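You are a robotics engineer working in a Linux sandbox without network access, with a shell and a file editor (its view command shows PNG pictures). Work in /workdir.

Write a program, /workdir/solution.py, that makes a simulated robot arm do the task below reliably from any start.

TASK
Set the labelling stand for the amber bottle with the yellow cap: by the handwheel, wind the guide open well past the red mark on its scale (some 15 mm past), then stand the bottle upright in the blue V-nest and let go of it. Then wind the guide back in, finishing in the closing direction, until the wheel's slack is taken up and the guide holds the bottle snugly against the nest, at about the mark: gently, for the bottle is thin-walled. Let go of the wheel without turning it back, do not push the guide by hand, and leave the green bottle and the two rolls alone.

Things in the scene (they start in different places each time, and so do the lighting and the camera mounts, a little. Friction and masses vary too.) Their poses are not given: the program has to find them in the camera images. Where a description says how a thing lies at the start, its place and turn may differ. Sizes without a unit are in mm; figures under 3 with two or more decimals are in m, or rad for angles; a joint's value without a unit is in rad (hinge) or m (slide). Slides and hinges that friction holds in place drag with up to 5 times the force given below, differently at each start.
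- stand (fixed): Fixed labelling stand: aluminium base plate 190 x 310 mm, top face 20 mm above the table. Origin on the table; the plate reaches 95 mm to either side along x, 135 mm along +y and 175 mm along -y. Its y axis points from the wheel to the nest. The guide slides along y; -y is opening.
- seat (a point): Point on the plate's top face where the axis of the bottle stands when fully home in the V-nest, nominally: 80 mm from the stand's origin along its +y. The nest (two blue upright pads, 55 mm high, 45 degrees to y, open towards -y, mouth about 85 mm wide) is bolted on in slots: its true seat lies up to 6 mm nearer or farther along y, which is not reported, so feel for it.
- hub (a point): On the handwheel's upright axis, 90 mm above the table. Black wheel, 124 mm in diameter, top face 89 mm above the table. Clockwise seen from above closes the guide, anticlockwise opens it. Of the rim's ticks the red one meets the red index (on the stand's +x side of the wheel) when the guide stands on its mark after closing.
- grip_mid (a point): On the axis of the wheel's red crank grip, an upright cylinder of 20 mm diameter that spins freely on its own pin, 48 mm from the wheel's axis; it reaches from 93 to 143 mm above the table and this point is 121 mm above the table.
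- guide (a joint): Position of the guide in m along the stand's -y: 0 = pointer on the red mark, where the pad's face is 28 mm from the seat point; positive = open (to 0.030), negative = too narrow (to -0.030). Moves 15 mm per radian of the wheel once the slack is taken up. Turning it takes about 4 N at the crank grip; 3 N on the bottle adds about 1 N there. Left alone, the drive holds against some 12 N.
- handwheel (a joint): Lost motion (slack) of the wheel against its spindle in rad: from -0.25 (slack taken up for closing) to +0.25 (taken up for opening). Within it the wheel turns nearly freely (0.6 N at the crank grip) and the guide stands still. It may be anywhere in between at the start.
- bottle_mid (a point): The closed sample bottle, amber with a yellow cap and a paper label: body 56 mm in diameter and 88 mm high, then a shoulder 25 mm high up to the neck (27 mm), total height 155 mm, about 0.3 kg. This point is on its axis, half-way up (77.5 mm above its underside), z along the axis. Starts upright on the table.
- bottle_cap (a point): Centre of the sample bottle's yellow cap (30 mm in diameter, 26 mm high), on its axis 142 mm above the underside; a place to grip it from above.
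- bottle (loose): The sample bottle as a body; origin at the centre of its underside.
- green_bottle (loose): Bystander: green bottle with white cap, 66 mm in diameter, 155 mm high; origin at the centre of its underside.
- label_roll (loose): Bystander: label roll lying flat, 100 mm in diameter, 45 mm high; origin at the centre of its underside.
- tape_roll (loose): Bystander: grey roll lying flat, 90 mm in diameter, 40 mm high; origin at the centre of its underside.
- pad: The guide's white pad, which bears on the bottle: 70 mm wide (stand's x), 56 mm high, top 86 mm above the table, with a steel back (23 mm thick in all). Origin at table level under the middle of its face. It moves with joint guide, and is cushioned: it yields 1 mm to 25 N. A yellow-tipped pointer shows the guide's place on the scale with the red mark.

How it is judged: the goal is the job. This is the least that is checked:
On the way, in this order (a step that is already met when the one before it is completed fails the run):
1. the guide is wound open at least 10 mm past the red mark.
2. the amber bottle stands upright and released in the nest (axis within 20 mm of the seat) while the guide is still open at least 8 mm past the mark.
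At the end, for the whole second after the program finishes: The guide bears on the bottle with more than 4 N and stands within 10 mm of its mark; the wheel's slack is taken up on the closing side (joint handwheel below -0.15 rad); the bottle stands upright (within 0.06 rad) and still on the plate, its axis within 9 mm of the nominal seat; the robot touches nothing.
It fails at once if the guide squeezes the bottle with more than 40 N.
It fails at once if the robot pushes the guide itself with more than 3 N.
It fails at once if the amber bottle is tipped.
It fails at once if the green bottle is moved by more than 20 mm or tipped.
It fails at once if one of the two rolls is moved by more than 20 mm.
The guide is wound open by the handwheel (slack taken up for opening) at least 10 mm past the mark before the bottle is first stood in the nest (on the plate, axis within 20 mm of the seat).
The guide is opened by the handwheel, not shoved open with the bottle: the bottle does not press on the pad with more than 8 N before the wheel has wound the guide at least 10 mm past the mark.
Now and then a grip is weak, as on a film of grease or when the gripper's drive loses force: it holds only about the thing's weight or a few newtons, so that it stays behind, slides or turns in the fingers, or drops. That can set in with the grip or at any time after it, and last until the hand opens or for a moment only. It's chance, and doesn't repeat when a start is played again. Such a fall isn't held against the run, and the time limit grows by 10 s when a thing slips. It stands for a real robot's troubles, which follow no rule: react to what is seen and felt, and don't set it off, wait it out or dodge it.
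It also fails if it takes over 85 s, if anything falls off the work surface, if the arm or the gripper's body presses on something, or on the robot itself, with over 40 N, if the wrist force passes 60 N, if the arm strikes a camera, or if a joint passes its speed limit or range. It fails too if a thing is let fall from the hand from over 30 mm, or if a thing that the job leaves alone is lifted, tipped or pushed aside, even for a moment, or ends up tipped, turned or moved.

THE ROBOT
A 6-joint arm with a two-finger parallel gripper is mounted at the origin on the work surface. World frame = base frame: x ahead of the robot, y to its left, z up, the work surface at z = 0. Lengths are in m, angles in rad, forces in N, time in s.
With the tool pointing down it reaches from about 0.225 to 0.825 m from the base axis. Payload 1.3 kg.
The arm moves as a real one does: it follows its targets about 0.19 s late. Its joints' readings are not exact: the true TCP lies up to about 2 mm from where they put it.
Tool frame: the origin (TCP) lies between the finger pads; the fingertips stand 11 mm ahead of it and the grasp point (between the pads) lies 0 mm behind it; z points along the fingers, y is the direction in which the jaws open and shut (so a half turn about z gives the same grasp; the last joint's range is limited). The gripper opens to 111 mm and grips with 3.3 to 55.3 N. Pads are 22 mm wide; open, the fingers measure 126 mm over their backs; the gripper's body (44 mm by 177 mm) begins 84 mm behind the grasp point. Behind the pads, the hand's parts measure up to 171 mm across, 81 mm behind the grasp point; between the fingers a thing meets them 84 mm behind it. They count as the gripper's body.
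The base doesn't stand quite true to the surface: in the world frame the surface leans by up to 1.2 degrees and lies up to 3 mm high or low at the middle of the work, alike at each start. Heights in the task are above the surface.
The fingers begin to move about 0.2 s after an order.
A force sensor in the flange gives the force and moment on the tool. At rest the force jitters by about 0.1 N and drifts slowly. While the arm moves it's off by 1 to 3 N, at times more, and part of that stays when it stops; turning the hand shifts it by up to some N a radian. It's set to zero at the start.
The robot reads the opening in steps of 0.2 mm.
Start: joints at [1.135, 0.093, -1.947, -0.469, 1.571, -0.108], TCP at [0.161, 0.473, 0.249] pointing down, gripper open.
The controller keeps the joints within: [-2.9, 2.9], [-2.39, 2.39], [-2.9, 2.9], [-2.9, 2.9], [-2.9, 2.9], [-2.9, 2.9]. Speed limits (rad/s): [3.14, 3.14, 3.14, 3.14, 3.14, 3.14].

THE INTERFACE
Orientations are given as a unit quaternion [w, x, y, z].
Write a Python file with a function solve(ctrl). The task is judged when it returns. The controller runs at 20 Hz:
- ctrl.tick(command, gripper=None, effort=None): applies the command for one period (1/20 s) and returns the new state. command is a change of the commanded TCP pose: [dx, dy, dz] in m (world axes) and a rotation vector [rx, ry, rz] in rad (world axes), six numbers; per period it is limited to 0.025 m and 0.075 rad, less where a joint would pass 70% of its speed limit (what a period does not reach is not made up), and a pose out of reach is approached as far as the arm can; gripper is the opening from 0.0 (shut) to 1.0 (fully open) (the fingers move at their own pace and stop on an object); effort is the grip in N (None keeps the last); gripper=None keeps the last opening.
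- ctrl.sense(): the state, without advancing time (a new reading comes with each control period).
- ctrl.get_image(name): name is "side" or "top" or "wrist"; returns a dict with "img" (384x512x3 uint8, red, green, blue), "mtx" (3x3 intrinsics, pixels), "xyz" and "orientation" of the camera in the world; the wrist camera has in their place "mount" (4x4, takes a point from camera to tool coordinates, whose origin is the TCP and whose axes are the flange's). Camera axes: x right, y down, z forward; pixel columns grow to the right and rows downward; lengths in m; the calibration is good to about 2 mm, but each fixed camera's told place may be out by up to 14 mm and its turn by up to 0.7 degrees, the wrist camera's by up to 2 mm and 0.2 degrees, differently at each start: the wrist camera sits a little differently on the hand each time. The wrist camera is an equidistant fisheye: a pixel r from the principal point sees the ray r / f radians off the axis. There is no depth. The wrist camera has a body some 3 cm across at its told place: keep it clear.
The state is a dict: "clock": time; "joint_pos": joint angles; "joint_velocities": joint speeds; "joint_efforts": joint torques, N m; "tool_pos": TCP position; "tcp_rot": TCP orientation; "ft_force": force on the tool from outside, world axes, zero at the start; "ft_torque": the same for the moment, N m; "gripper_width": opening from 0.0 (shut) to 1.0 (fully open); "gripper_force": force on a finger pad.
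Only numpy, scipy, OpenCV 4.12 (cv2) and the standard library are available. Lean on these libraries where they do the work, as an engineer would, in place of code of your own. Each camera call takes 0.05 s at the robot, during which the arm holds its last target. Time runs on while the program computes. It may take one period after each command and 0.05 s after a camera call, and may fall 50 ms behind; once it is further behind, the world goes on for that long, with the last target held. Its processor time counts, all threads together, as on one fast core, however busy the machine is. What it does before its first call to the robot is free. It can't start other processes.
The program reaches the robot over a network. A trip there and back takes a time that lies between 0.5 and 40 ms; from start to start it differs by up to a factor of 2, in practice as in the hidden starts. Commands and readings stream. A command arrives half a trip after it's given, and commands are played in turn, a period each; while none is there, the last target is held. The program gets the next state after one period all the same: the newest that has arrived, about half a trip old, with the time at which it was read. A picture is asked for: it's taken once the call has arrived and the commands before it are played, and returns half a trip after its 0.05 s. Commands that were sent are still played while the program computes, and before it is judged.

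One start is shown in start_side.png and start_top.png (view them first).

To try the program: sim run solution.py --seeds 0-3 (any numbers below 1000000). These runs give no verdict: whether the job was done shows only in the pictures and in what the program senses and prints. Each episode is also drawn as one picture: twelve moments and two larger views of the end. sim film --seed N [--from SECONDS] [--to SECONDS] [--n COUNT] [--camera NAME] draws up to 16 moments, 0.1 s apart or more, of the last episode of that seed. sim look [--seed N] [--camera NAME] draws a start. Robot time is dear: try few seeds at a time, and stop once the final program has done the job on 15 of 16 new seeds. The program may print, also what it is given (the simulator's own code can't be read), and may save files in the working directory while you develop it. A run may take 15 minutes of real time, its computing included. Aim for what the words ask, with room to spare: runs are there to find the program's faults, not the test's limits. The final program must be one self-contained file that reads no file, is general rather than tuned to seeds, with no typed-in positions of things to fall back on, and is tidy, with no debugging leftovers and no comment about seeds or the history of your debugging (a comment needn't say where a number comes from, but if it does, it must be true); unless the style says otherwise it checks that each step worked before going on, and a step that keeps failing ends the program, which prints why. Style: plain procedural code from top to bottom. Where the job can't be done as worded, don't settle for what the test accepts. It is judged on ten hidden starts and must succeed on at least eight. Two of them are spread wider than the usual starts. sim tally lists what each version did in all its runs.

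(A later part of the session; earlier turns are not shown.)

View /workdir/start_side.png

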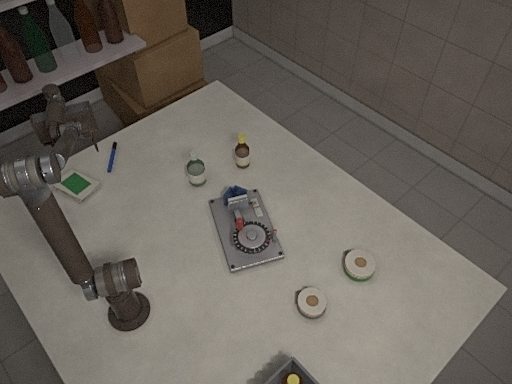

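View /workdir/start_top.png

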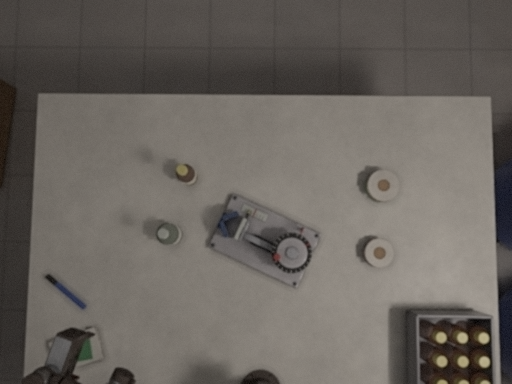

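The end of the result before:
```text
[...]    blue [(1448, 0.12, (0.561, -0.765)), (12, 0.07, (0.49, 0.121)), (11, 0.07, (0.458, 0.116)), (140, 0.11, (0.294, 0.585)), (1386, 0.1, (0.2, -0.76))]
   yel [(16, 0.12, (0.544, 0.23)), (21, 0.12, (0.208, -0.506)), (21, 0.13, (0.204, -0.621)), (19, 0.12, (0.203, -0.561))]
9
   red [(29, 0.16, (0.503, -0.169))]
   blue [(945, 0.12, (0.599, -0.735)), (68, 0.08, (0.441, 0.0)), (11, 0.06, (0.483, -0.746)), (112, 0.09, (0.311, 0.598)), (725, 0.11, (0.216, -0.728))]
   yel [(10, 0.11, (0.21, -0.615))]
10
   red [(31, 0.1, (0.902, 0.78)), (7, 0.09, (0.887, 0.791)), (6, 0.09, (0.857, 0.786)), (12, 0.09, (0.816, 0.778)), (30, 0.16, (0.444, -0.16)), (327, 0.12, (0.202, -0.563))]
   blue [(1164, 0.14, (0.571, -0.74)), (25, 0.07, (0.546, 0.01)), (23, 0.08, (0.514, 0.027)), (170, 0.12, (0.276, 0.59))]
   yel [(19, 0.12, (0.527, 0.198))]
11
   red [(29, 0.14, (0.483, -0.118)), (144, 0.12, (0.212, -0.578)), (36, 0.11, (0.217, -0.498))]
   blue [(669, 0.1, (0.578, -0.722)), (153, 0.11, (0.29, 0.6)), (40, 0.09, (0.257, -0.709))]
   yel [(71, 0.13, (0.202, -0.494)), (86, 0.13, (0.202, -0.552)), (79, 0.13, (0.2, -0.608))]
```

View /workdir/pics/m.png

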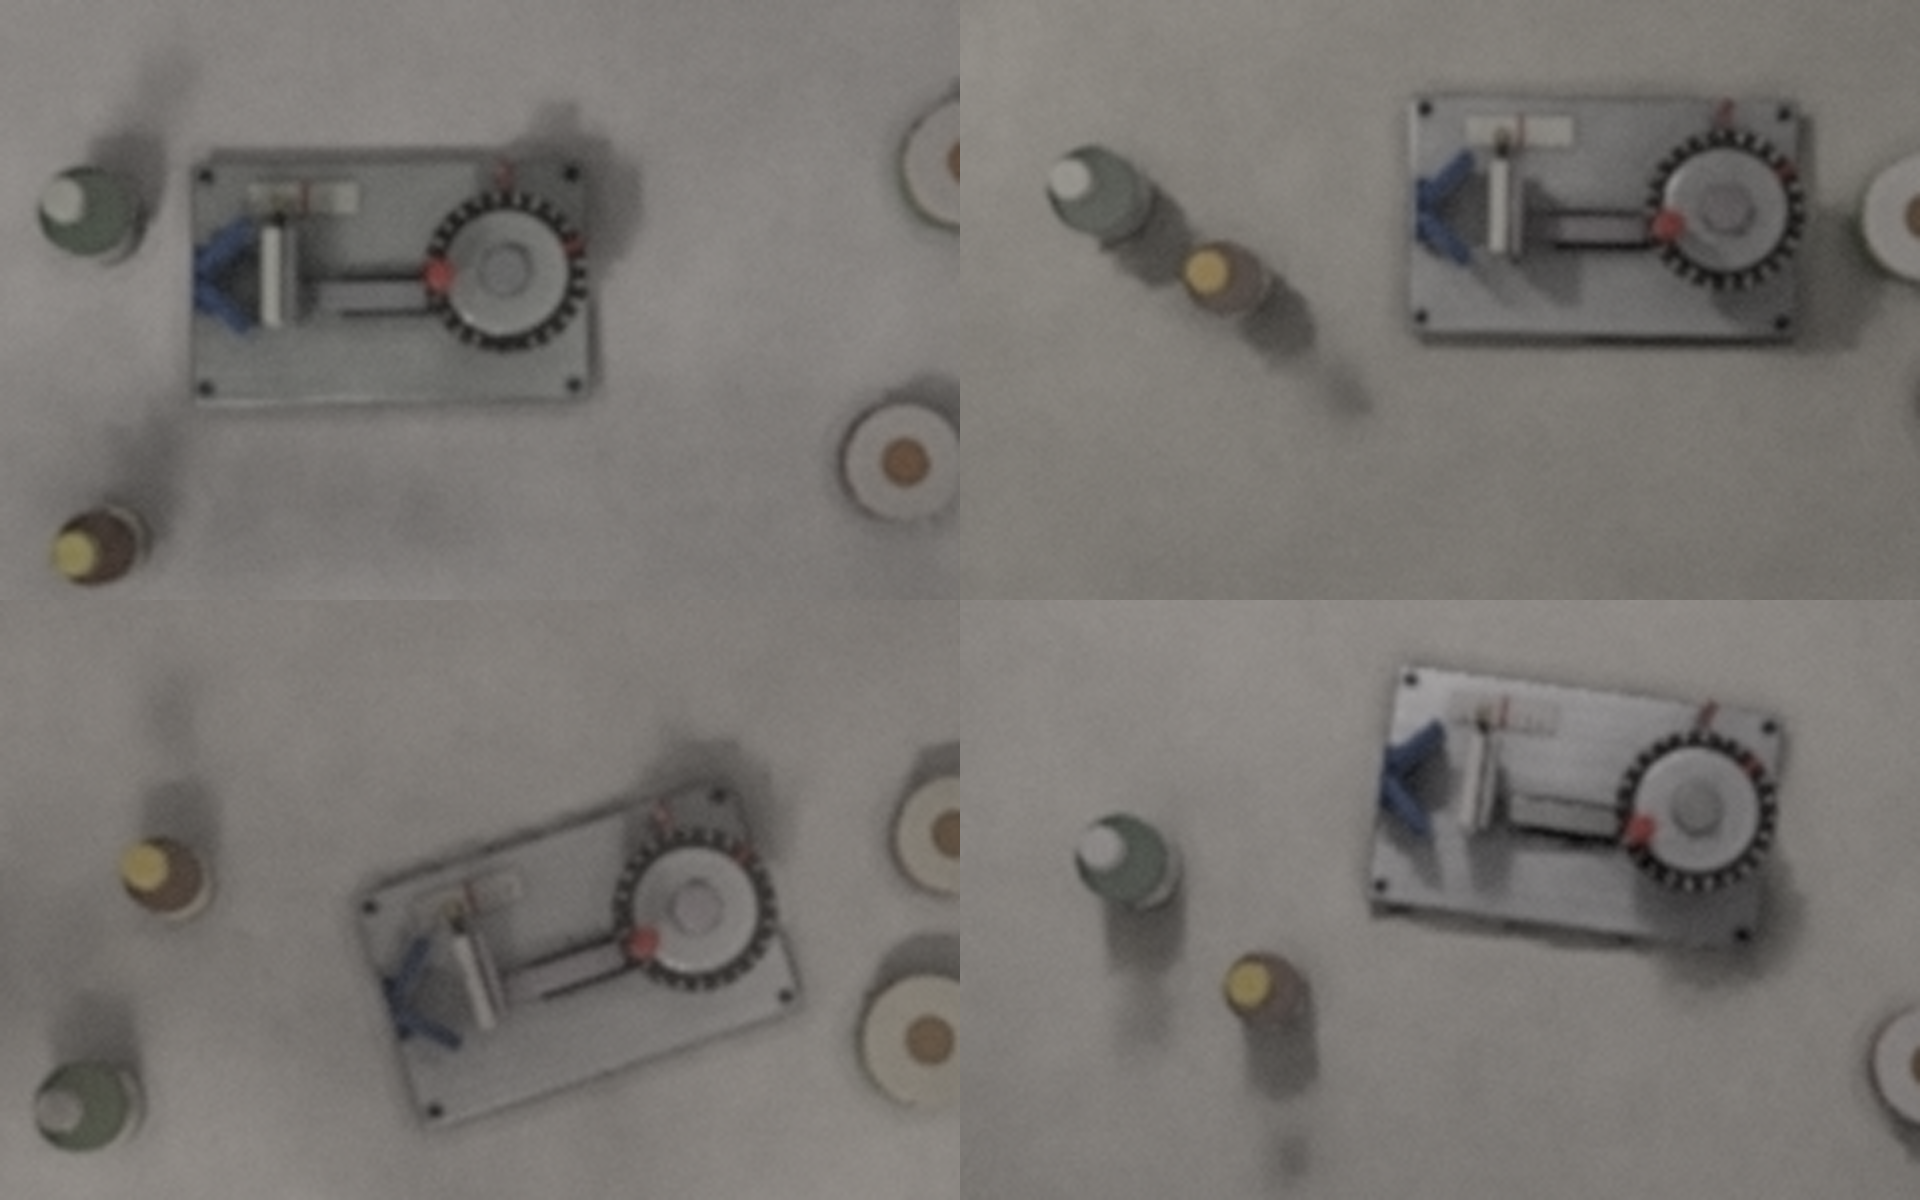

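```bash
cd /workdir; cat > survey.py <<'E'
import pickle, os, numpy as np, cv2
from scipy.spatial.transform import Rotation as Rot
def hit(c,uv,z):
    d=Rot.from_quat(c["orientation"],scalar_first=True).apply(np.linalg.solve(c["mtx"],[uv[0],uv[1],1]));return c["xyz"]+d*(z-c["xyz"][2])/d[2]
def blobs(c,m,t,z):
    k,lab,st,ce=cv2.connectedComponentsWithStats((m>t).astype(np.uint8))
    o=[(m[lab==j].max(),hit(c,ce[j],z)) for j in range(1,k) if st[j,4]>5]
    return sorted([b for b in o if .3<b[1][0]<.8 and abs(b[1][1])<.45],key=lambda b:-b[0])
def solve(ctrl):
    c=ctrl.get_image("top"); d={"top":c,"side":ctrl.get_image("side"),"w":[],"log":[]}
    im=cv2.GaussianBlur(c["img"].astype(np.float32),(0,0),0.8)
    r,g,b=im[...,0],im[...,1],im[...,2]; s=r+g+b+30
    red=blobs(c,(r-np.maximum(g,b))/s,.09,.13)[0][1]
    blue=blobs(c,(b-np.maximum(r,g))/s,.035,.06)[0][1]
    cap=blobs(c,(np.minimum(r,g)-b)/s,.07,.15)[0][1]
    y=(blue-red);y[2]=0;y/=np.linalg.norm(y);x=np.cross(y,[0,0,1]);yaw=np.arctan2(x[1],x[0])
    s=ctrl.sense();P=[s["tool_pos"].copy(),Rot.from_quat(s["tcp_rot"],scalar_first=True)]
    def go(p,yaw,T):
        R=Rot.from_euler("z",yaw)*Rot.from_euler("x",np.pi)
        dp=p-P[0];dr=(R*P[1].inv()).as_rotvec();n=int(T*20)
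        u=np.linspace(0,1,n+1);u=np.diff(u**3*(10-15*u+6*u*u))
        for k in list(u)+[0]*12:
            s=ctrl.tick(np.r_[dp*k,dr*k]);P[0]=P[0]+dp*k;d["log"].append((P[0],s))
        P[1]=R
        d["w"].append((ctrl.get_image("wrist"),ctrl.sense()))
        print(np.round((s["tool_pos"]-p)*1e3,1),s["ft_force"].round(1),s["joint_pos"].round(2))
    mid=red+.04*y
    go(np.r_[cap[:2]-.08*x[:2],.23],yaw,2.0)
    go(np.r_[mid[:2]-.08*x[:2],.21],yaw,1.4)
    go(np.r_[(mid+.04*y)[:2]-.08*x[:2],.17],yaw,.7)
    go(np.r_[red[:2],.18],yaw,.9)
    d["c"]=(red,blue,cap,yaw)
    i=0
    while True:
        try:
            f=open(f"/workdir/data/v{i}.pkl","xb");break
        except FileExistsError: i+=1
    pickle.dump(d,f);print(i)
E
sim run survey.py --seeds 0-7; python3 - <<'E'
import pickle,cv2,numpy as np
D=[pickle.load(open(f"/workdir/data/v{i}.pkl","rb")) for i in range(4)]
cv2.imwrite("/workdir/pics/m.png",np.vstack([np.hstack([w[0]["img"][...,::-1] for w in d["w"]]) for d in D]))
E
```

View /workdir/pics/m.png

```text
seed 0: ran (9.26 s)
  peaks (forces smoothed over 0.04 s; joint_speed as a share of its limit): {'wrist_N': 2.11, 'joint_speed': 0.31}
  printed:
    [2.  2.9 1.8] [ 5.9 -9.3 -0.6] [ 0.47  0.4  -1.6  -0.43  1.56  0.96]
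    [3.8 6.3 1.7] [ 5.6 -9.  -0.5] [-0.19  0.13 -2.04 -0.6   1.57  0.29]
    [3.3 1.5 1.8] [ 5.5 -9.8 -0.2] [-0.12  0.24 -2.05 -0.72  1.56  0.37]
    [3.9 4.1 1.6] [ 6.  -9.4  0.3] [-0.31  0.31 -1.92 -0.66  1.57  0.17]
    1
seed 1: ran (9.22 s)
  peaks (forces smoothed over 0.04 s; joint_speed as a share of its limit): {'wrist_N': 2.0, 'joint_speed': 0.25}
  printed:
    [3.1 1.1 1.8] [-6.4  1.  -0.1] [ 0.73 -0.03 -2.13 -0.54  1.56  0.75]
    [2.2 4.2 1.5] [-5.3  0.1  0.3] [ 0.15  0.16 -2.   -0.6   1.56  0.16]
    [2.9 2.3 1.8] [-6.1  0.4  0.1] [ 0.22  0.25 -2.03 -0.72  1.56  0.24]
    [2.7 3.9 1.6] [-5.5  0.2  0.5] [ 0.06  0.35 -1.84 -0.64  1.57  0.07]
    2
seed 2: ran (9.19 s)
  peaks (forces smoothed over 0.04 s; joint_speed as a share of its limit): {'wrist_N': 2.4, 'joint_speed': 0.27}
  printed:
    [1.7 3.6 1.7] [-1.1 -0.7 -0.3] [ 0.43  0.34 -1.7  -0.47  1.56  0.39]
    [3.5 6.  1.5] [-1.1 -0.8  0.1] [-0.21  0.25 -1.89 -0.58  1.57 -0.25]
    [3.3 2.6 1.8] [-1.5 -0.8  0.1] [-0.14  0.3  -1.96 -0.7   1.57 -0.18]
    [3.  1.4 1.5] [-2.2 -0.9 -0.3] [-0.24  0.47 -1.66 -0.57  1.57 -0.28]
    3
seed 3: ran (9.2 s)
  peaks (forces smoothed over 0.04 s; joint_speed as a share of its limit): {'wrist_N': 2.04, 'joint_speed': 0.25}
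  printed:
    [1.8 3.8 1.6] [ 0.2 -2.3 -1. ] [ 0.33  0.16 -1.93 -0.53  1.56  0.42]
    [3.5 4.3 1.6] [-0.1 -1.2 -0.8] [-0.25  0.2  -1.95 -0.59  1.57 -0.16]
    [3.4 2.5 1.8] [-0.2 -1.8 -0.1] [-0.18  0.26 -2.02 -0.72  1.57 -0.08]
    [3.3 2.4 1.5] [-0.1 -3.4 -0.6] [-0.3   0.42 -1.74 -0.6   1.57 -0.2 ]
    0
seed 4: ran (9.19 s)
  peaks (forces smoothed over 0.04 s; joint_speed as a share of its limit): {'wrist_N': 1.71, 'joint_speed': 0.25}
  printed:
    [2.2 3.3 1.7] [0.5 6.2 0. ] [ 0.33  0.41 -1.59 -0.43  1.56  0.67]
    [3.1 2.8 1.6] [2.  5.5 0.4] [-0.03  0.07 -2.11 -0.61  1.56  0.31]
    [3.2 1.2 1.8] [ 1.6  5.3 -0.1] [ 0.05  0.18 -2.13 -0.74  1.56  0.39]
    [3.1 2.9 1.6] [ 2.5  5.4 -0.4] [-0.15  0.25 -2.   -0.68  1.56  0.2 ]
    5
seed 5: ran (9.18 s)
  peaks (forces smoothed over 0.04 s; joint_speed as a share of its limit): {'wrist_N': 1.95, 'joint_speed': 0.32}
  printed:
    [1.3 3.6 1.6] [ 3.4 -1.2  0.2] [ 0.5   0.19 -1.9  -0.52  1.56  0.49]
    [3.6 3.8 1.8] [ 3.4 -1.2 -0.3] [-0.24 -0.06 -2.24 -0.62  1.57 -0.26]
    [3.2 1.2 1.8] [ 3.3 -1.4  0.2] [-0.15  0.01 -2.32 -0.78  1.57 -0.16]
    [3.2 2.1 1.5] [ 3.2 -1.5 -0.2] [-0.28  0.19 -2.07 -0.71  1.57 -0.29]
    4
seed 6: ran (9.26 s)
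  peaks (forces smoothed over 0.04 s; joint_speed as a share of its limit): {'wrist_N': 2.02, 'joint_speed': 0.27}
  printed:
    [1.4 4.4 1.6] [ 2.1 -3.  -0.2] [ 0.36  0.27 -1.8  -0.5   1.57  0.03]
    [3.8 4.6 1.6] [ 2.3 -3.1  0.1] [-0.26  0.05 -2.14 -0.62  1.57 -0.6 ]
    [3.2 1.1 1.7] [ 2.6 -2.7  0.6] [-0.2   0.08 -2.25 -0.77  1.57 -0.52]
    [2.9 1.1 1.5] [ 2.1 -2.2  0.2] [-0.25  0.29 -1.94 -0.67  1.57 -0.58]
    7
seed 7: ran (9.21 s)
  peaks (forces smoothed over 0.04 s; joint_speed as a share of its limit): {'wrist_N': 2.11, 'joint_speed': 0.23}
  printed:
    [1.4 4.2 1.5] [-0.2 -3.4  0.4] [ 0.38  0.04 -2.06 -0.54  1.56  0.62]
    [3.3 4.3 1.7] [-1.2 -3.4  0.8] [-0.13  0.25 -1.89 -0.58  1.56  0.12]
    [3.2 2.5 1.8] [-1.  -3.4  0. ] [-0.06  0.33 -1.92 -0.69  1.56  0.19]
    [3.3 2.5 1.6] [-0.8 -3.4  0.1] [-0.21  0.44 -1.71 -0.59  1.57  0.04]
    6
seed 0 drawn, picture: /workdir/pics/film_20_0.png
seed 1 drawn, picture: /workdir/pics/film_20_1.png
seed 2 drawn, picture: /workdir/pics/film_20_2.png
seed 3 drawn, picture: /workdir/pics/film_20_3.png
seed 4 drawn, picture: /workdir/pics/film_20_4.png
seed 5 drawn, picture: /workdir/pics/film_20_5.png
seed 6 drawn, picture: /workdir/pics/film_20_6.png
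seed 7 drawn, picture: /workdir/pics/film_20_7.png
8 run
```

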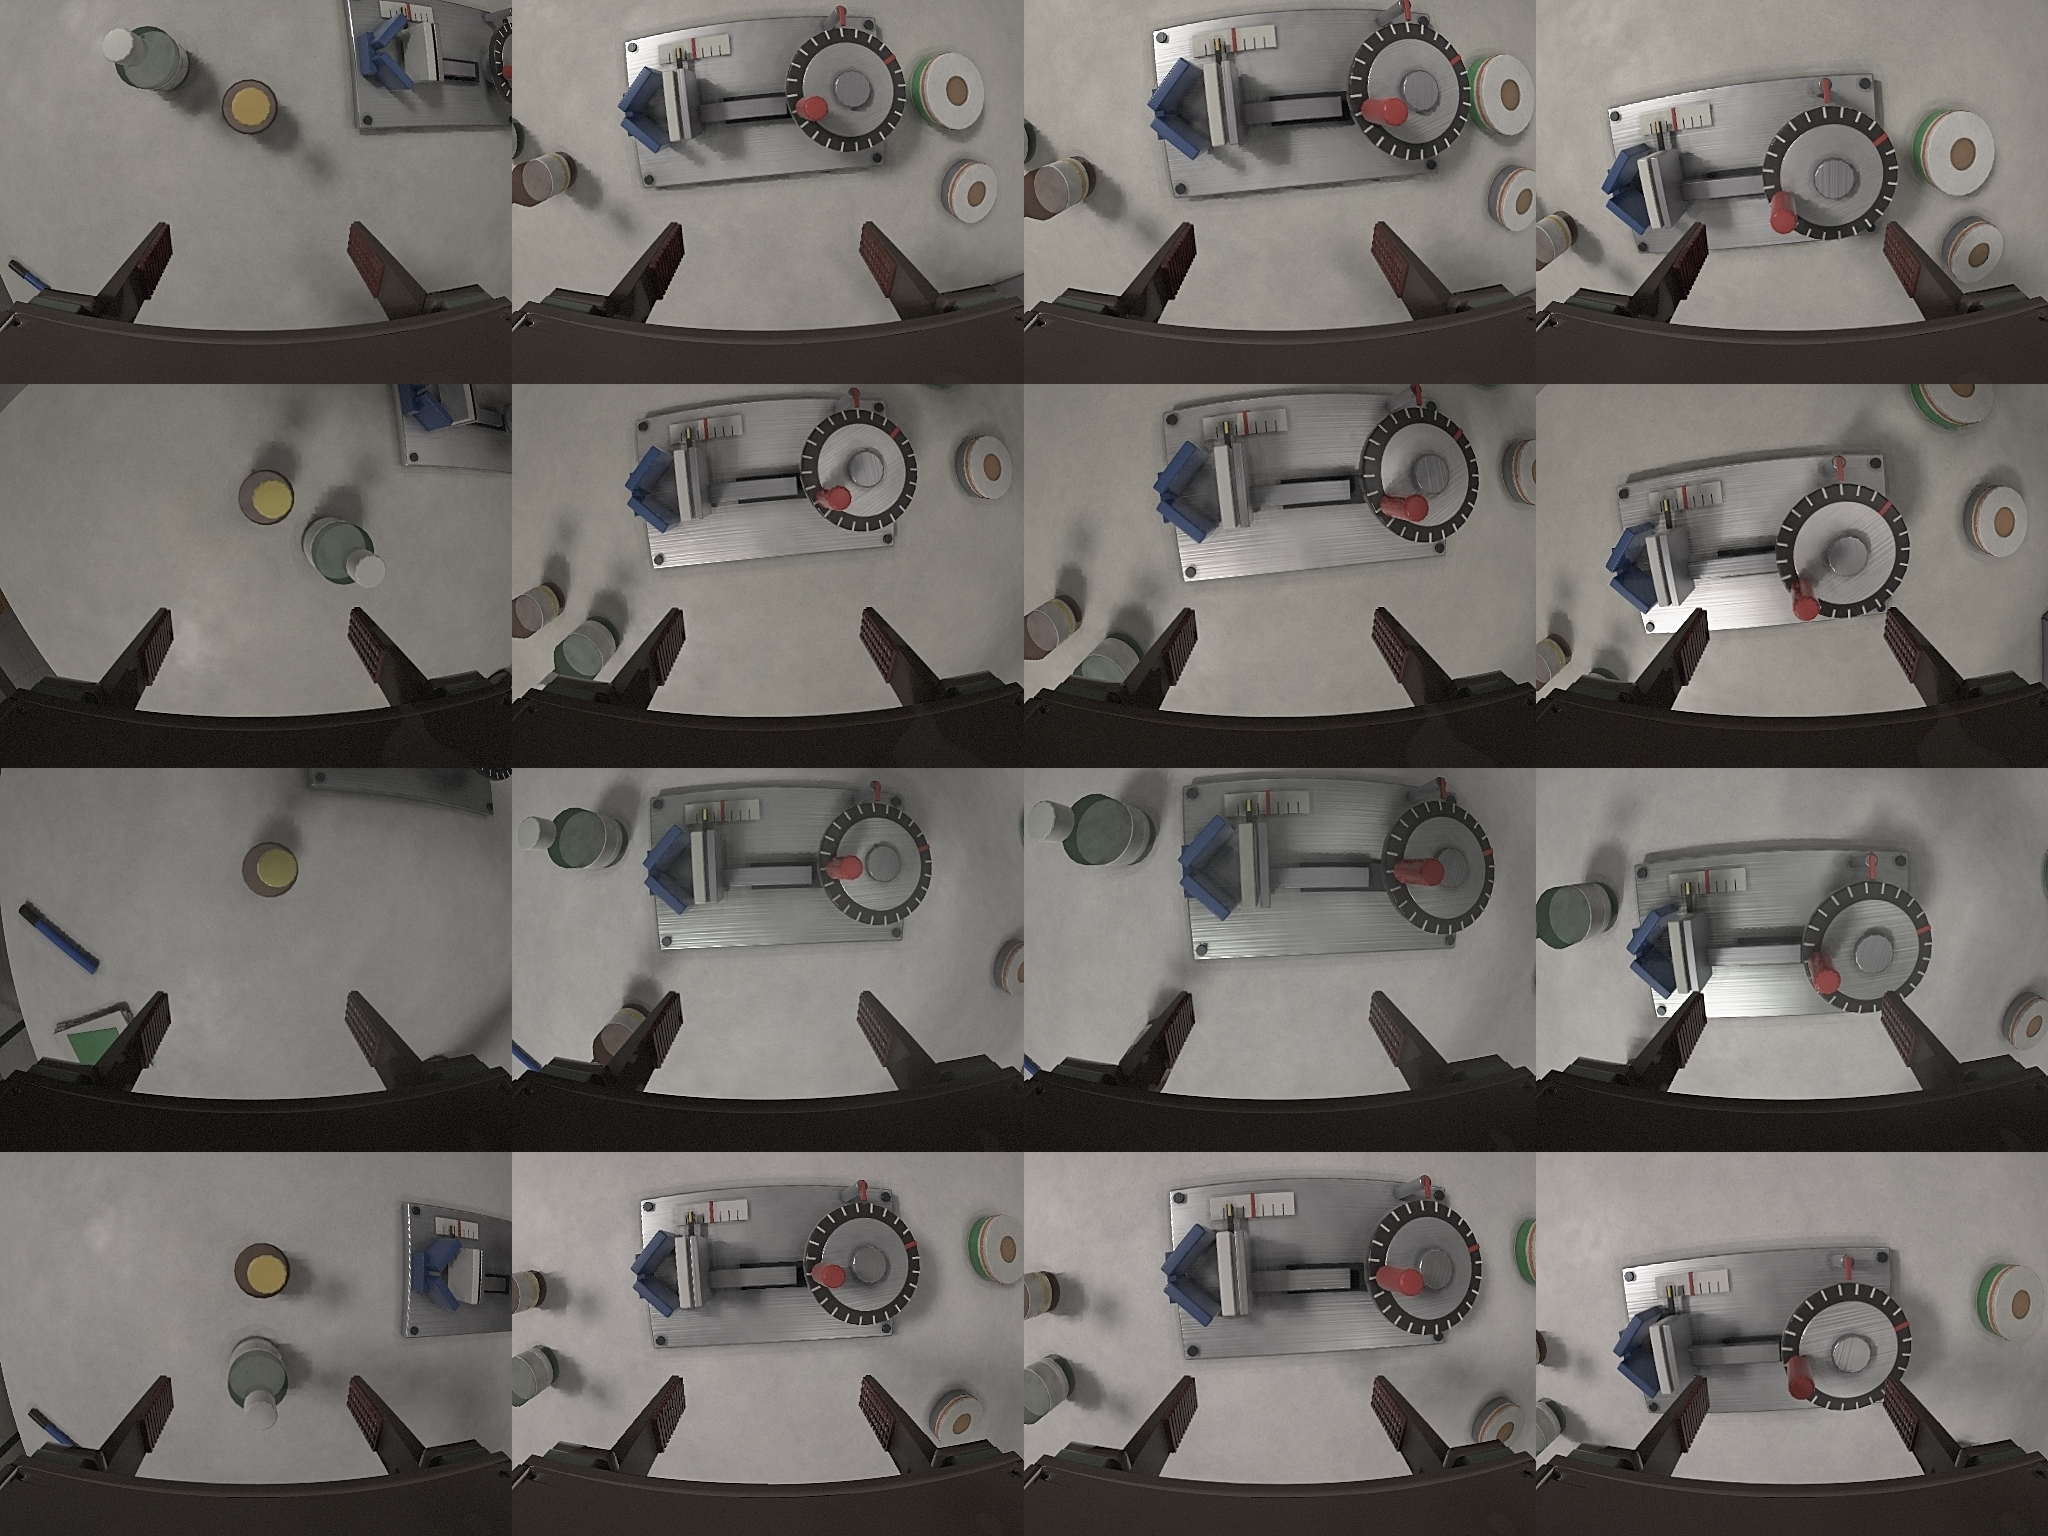

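```bash
cd /workdir; cat > lib.py <<'E'
import pickle,cv2,numpy as np
from scipy.spatial.transform import Rotation as Rot
np.set_printoptions(precision=4,suppress=True,linewidth=170)
def cam(w):
    c,s=w;R=Rot.from_quat(s["tcp_rot"],scalar_first=True).as_matrix();M=c["mount"]
    return dict(img=c["img"],K=c["mtx"],R=R@M[:3,:3],t=s["tool_pos"]+R@M[:3,3])
def proj(c,P):
    q=(P-c["t"])@c["R"];r=np.hypot(q[...,0],q[...,1])+1e-12;th=np.arctan2(r,q[...,2])
    return q[...,:2]*(th/r)[...,None]*c["K"][0,0]+c["K"][:2,2]
def rect(c,o,yaw,z,xr,yr,res):
    xs=np.arange(xr[1],xr[0],-res);ys=np.arange(yr[1],yr[0],-res)
    X,Y=np.meshgrid(xs,ys,indexing="ij");cs,sn=np.cos(yaw),np.sin(yaw)
    P=np.stack([o[0]+cs*X-sn*Y,o[1]+sn*X+cs*Y,0*X+z],-1)
    uv=proj(c,P).astype(np.float32)
    return cv2.remap(c["img"],uv[...,0],uv[...,1],cv2.INTER_CUBIC)
E
python3 - <<'E'
from lib import *
d=pickle.load(open("data/v1.pkl","rb"))
for p,s in d["log"][30:110:2]: print(round(s["clock"],2),(p*1e3).round(1),((s["tool_pos"]-p)*1e3).round(1),s["ft_force"].round(1))
red,blue,cap,yaw=d["c"]
ims=[rect(cam(d["w"][k]),red,yaw,z,(-.12,.12),(-.14,.22),.0004) for k in (1,2,3) for z in (.02,.089)]
cv2.imwrite("pics/m.png",np.vstack([np.hstack(ims[i:i+2]) for i in (0,2,4)])[...,::-1])
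E
```

View /workdir/pics/m.png

```text
1.72 [501.1 336.2 231.4] [-50.2  23.3   9.8] [ 6.8 -4.9 -0.4]
1.82 [515.4 330.5 230.7] [-38.9  18.    9.2] [ 5.7 -7.3 -1.1]
1.92 [524.6 326.9 230.3] [-26.2  11.2   8.6] [ 7.1 -8.4  0.5]
2.02 [529.1 325.1 230.1] [-12.9   2.4   8.1] [ 5.9 -9.2  0.3]
2.12 [530.5 324.6 230. ] [-5.2  0.9  7.5] [ 4.4 -8.9  0.4]
2.22 [530.5 324.5 230. ] [ 1.1 -2.   6.5] [  4.4 -10.1   0.1]
2.32 [530.5 324.5 230. ] [ 3.2 -2.2  4.5] [ 5.2 -9.3  0.6]
2.42 [530.5 324.5 230. ] [2.8 0.6 3.2] [ 5.2 -9.6 -0.5]
2.52 [530.5 324.5 230. ] [2.3 2.  2.5] [  5.5 -10.5  -0.3]
2.62 [530.5 324.5 230. ] [0.9 4.6 2. ] [  5.9 -10.   -0.2]
2.72 [530.5 324.5 230. ] [1.3 4.  1.8] [ 5.7 -9.1 -0.9]
2.91 [530.5 324.4 230. ] [2.  3.1 1.6] [  5.7 -10.4  -0.1]
3.01 [530.1 320.7 229.8] [2.5 6.9 1.9] [  5.2 -10.    0.1]
3.11 [528.8 308.6 229.1] [ 4.6 17.6  2.5] [ 6.3 -8.8 -0.3]
3.21 [526.3 286.  227.9] [ 8.5 36.2  2.9] [ 5.7 -9.2  0.4]
3.31 [522.6 252.8 226.1] [10.1 56.7  1.2] [ 6.3 -9.6 -1.2]
3.41 [518.  210.9 223.9] [13.1 77.6  3.3] [ 4.4 -9.   0.3]
3.51 [512.7 163.2 221.3] [15.6 94.4  4.7] [ 6.6 -8.1 -1.4]
3.61 [507.2 113.5 218.7] [ 17.8 104.6   5.9] [ 5.4 -8.3 -2.6]
3.71 [502.   65.9 216.1] [ 19.  106.9   6.5] [  5.5 -10.7   0.1]
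3.81 [497.3  23.9 213.9] [ 18.8 100.9   6.5] [  6.4 -10.   -1. ]
3.91 [493.7  -9.2 212.1] [17.4 87.4  6. ] [ 6.7 -9.3 -1. ]
4.01 [491.2 -31.8 210.9] [15.  66.6  5. ] [ 5.6 -8.5 -0.5]
4.11 [489.8 -43.9 210.2] [11.3 38.3  3.8] [  6.  -14.1   0.7]
4.21 [489.4 -47.6 210. ] [ 8.3 21.8  2.5] [  6.6 -10.    0.2]
4.31 [489.4 -47.7 210. ] [5.6 4.7 1.8] [  5.7 -10.3  -1.1]
4.41 [489.4 -47.7 210. ] [4.4 0.9 1.5] [ 5.1 -9.2 -0.4]
4.51 [489.4 -47.7 210. ] [ 3.7 -0.   1.5] [ 5.8 -9.9 -0.1]
4.61 [489.4 -47.7 210. ] [3.7 1.6 1.6] [ 5.2 -9.6  0.1]
4.71 [489.4 -47.7 210. ] [3.6 3.  1.6] [  5.3 -10.2   0.3]
4.81 [489.4 -47.7 210. ] [3.7 5.2 1.6] [  5.1 -10.6  -0.3]
5.0 [489.5 -47.6 209.9] [3.3 3.1 1.8] [ 5.3 -9.7 -0.4]
5.1 [490.8 -45.4 207.2] [2.  0.7 4.5] [ 5.1 -9.9 -0.3]
5.2 [494.5 -39.3 200.1] [-1.3 -5.7 11.9] [  5.  -10.2  -0.2]
5.3 [499.7 -30.6 190. ] [ -5.  -15.   21.8] [ 5.8 -9.9  0.2]
5.4 [505.  -21.9 179.9] [ -7.6 -21.7  25.4] [  4.6 -10.2  -0.7]
5.5 [508.6 -15.9 172.8] [ -6.7 -19.6  22.4] [  4.6 -10.9   0. ]
5.6 [510.  -13.6 170.1] [ -3.4 -11.4  15. ] [ 5.  -9.9  0.5]
5.7 [510.1 -13.5 170. ] [ 0.1 -1.   7.7] [ 5.6 -9.2  0.1]
5.8 [510.1 -13.5 170. ] [1.9 0.2 4. ] [ 5.5 -9.9 -0.1]
```

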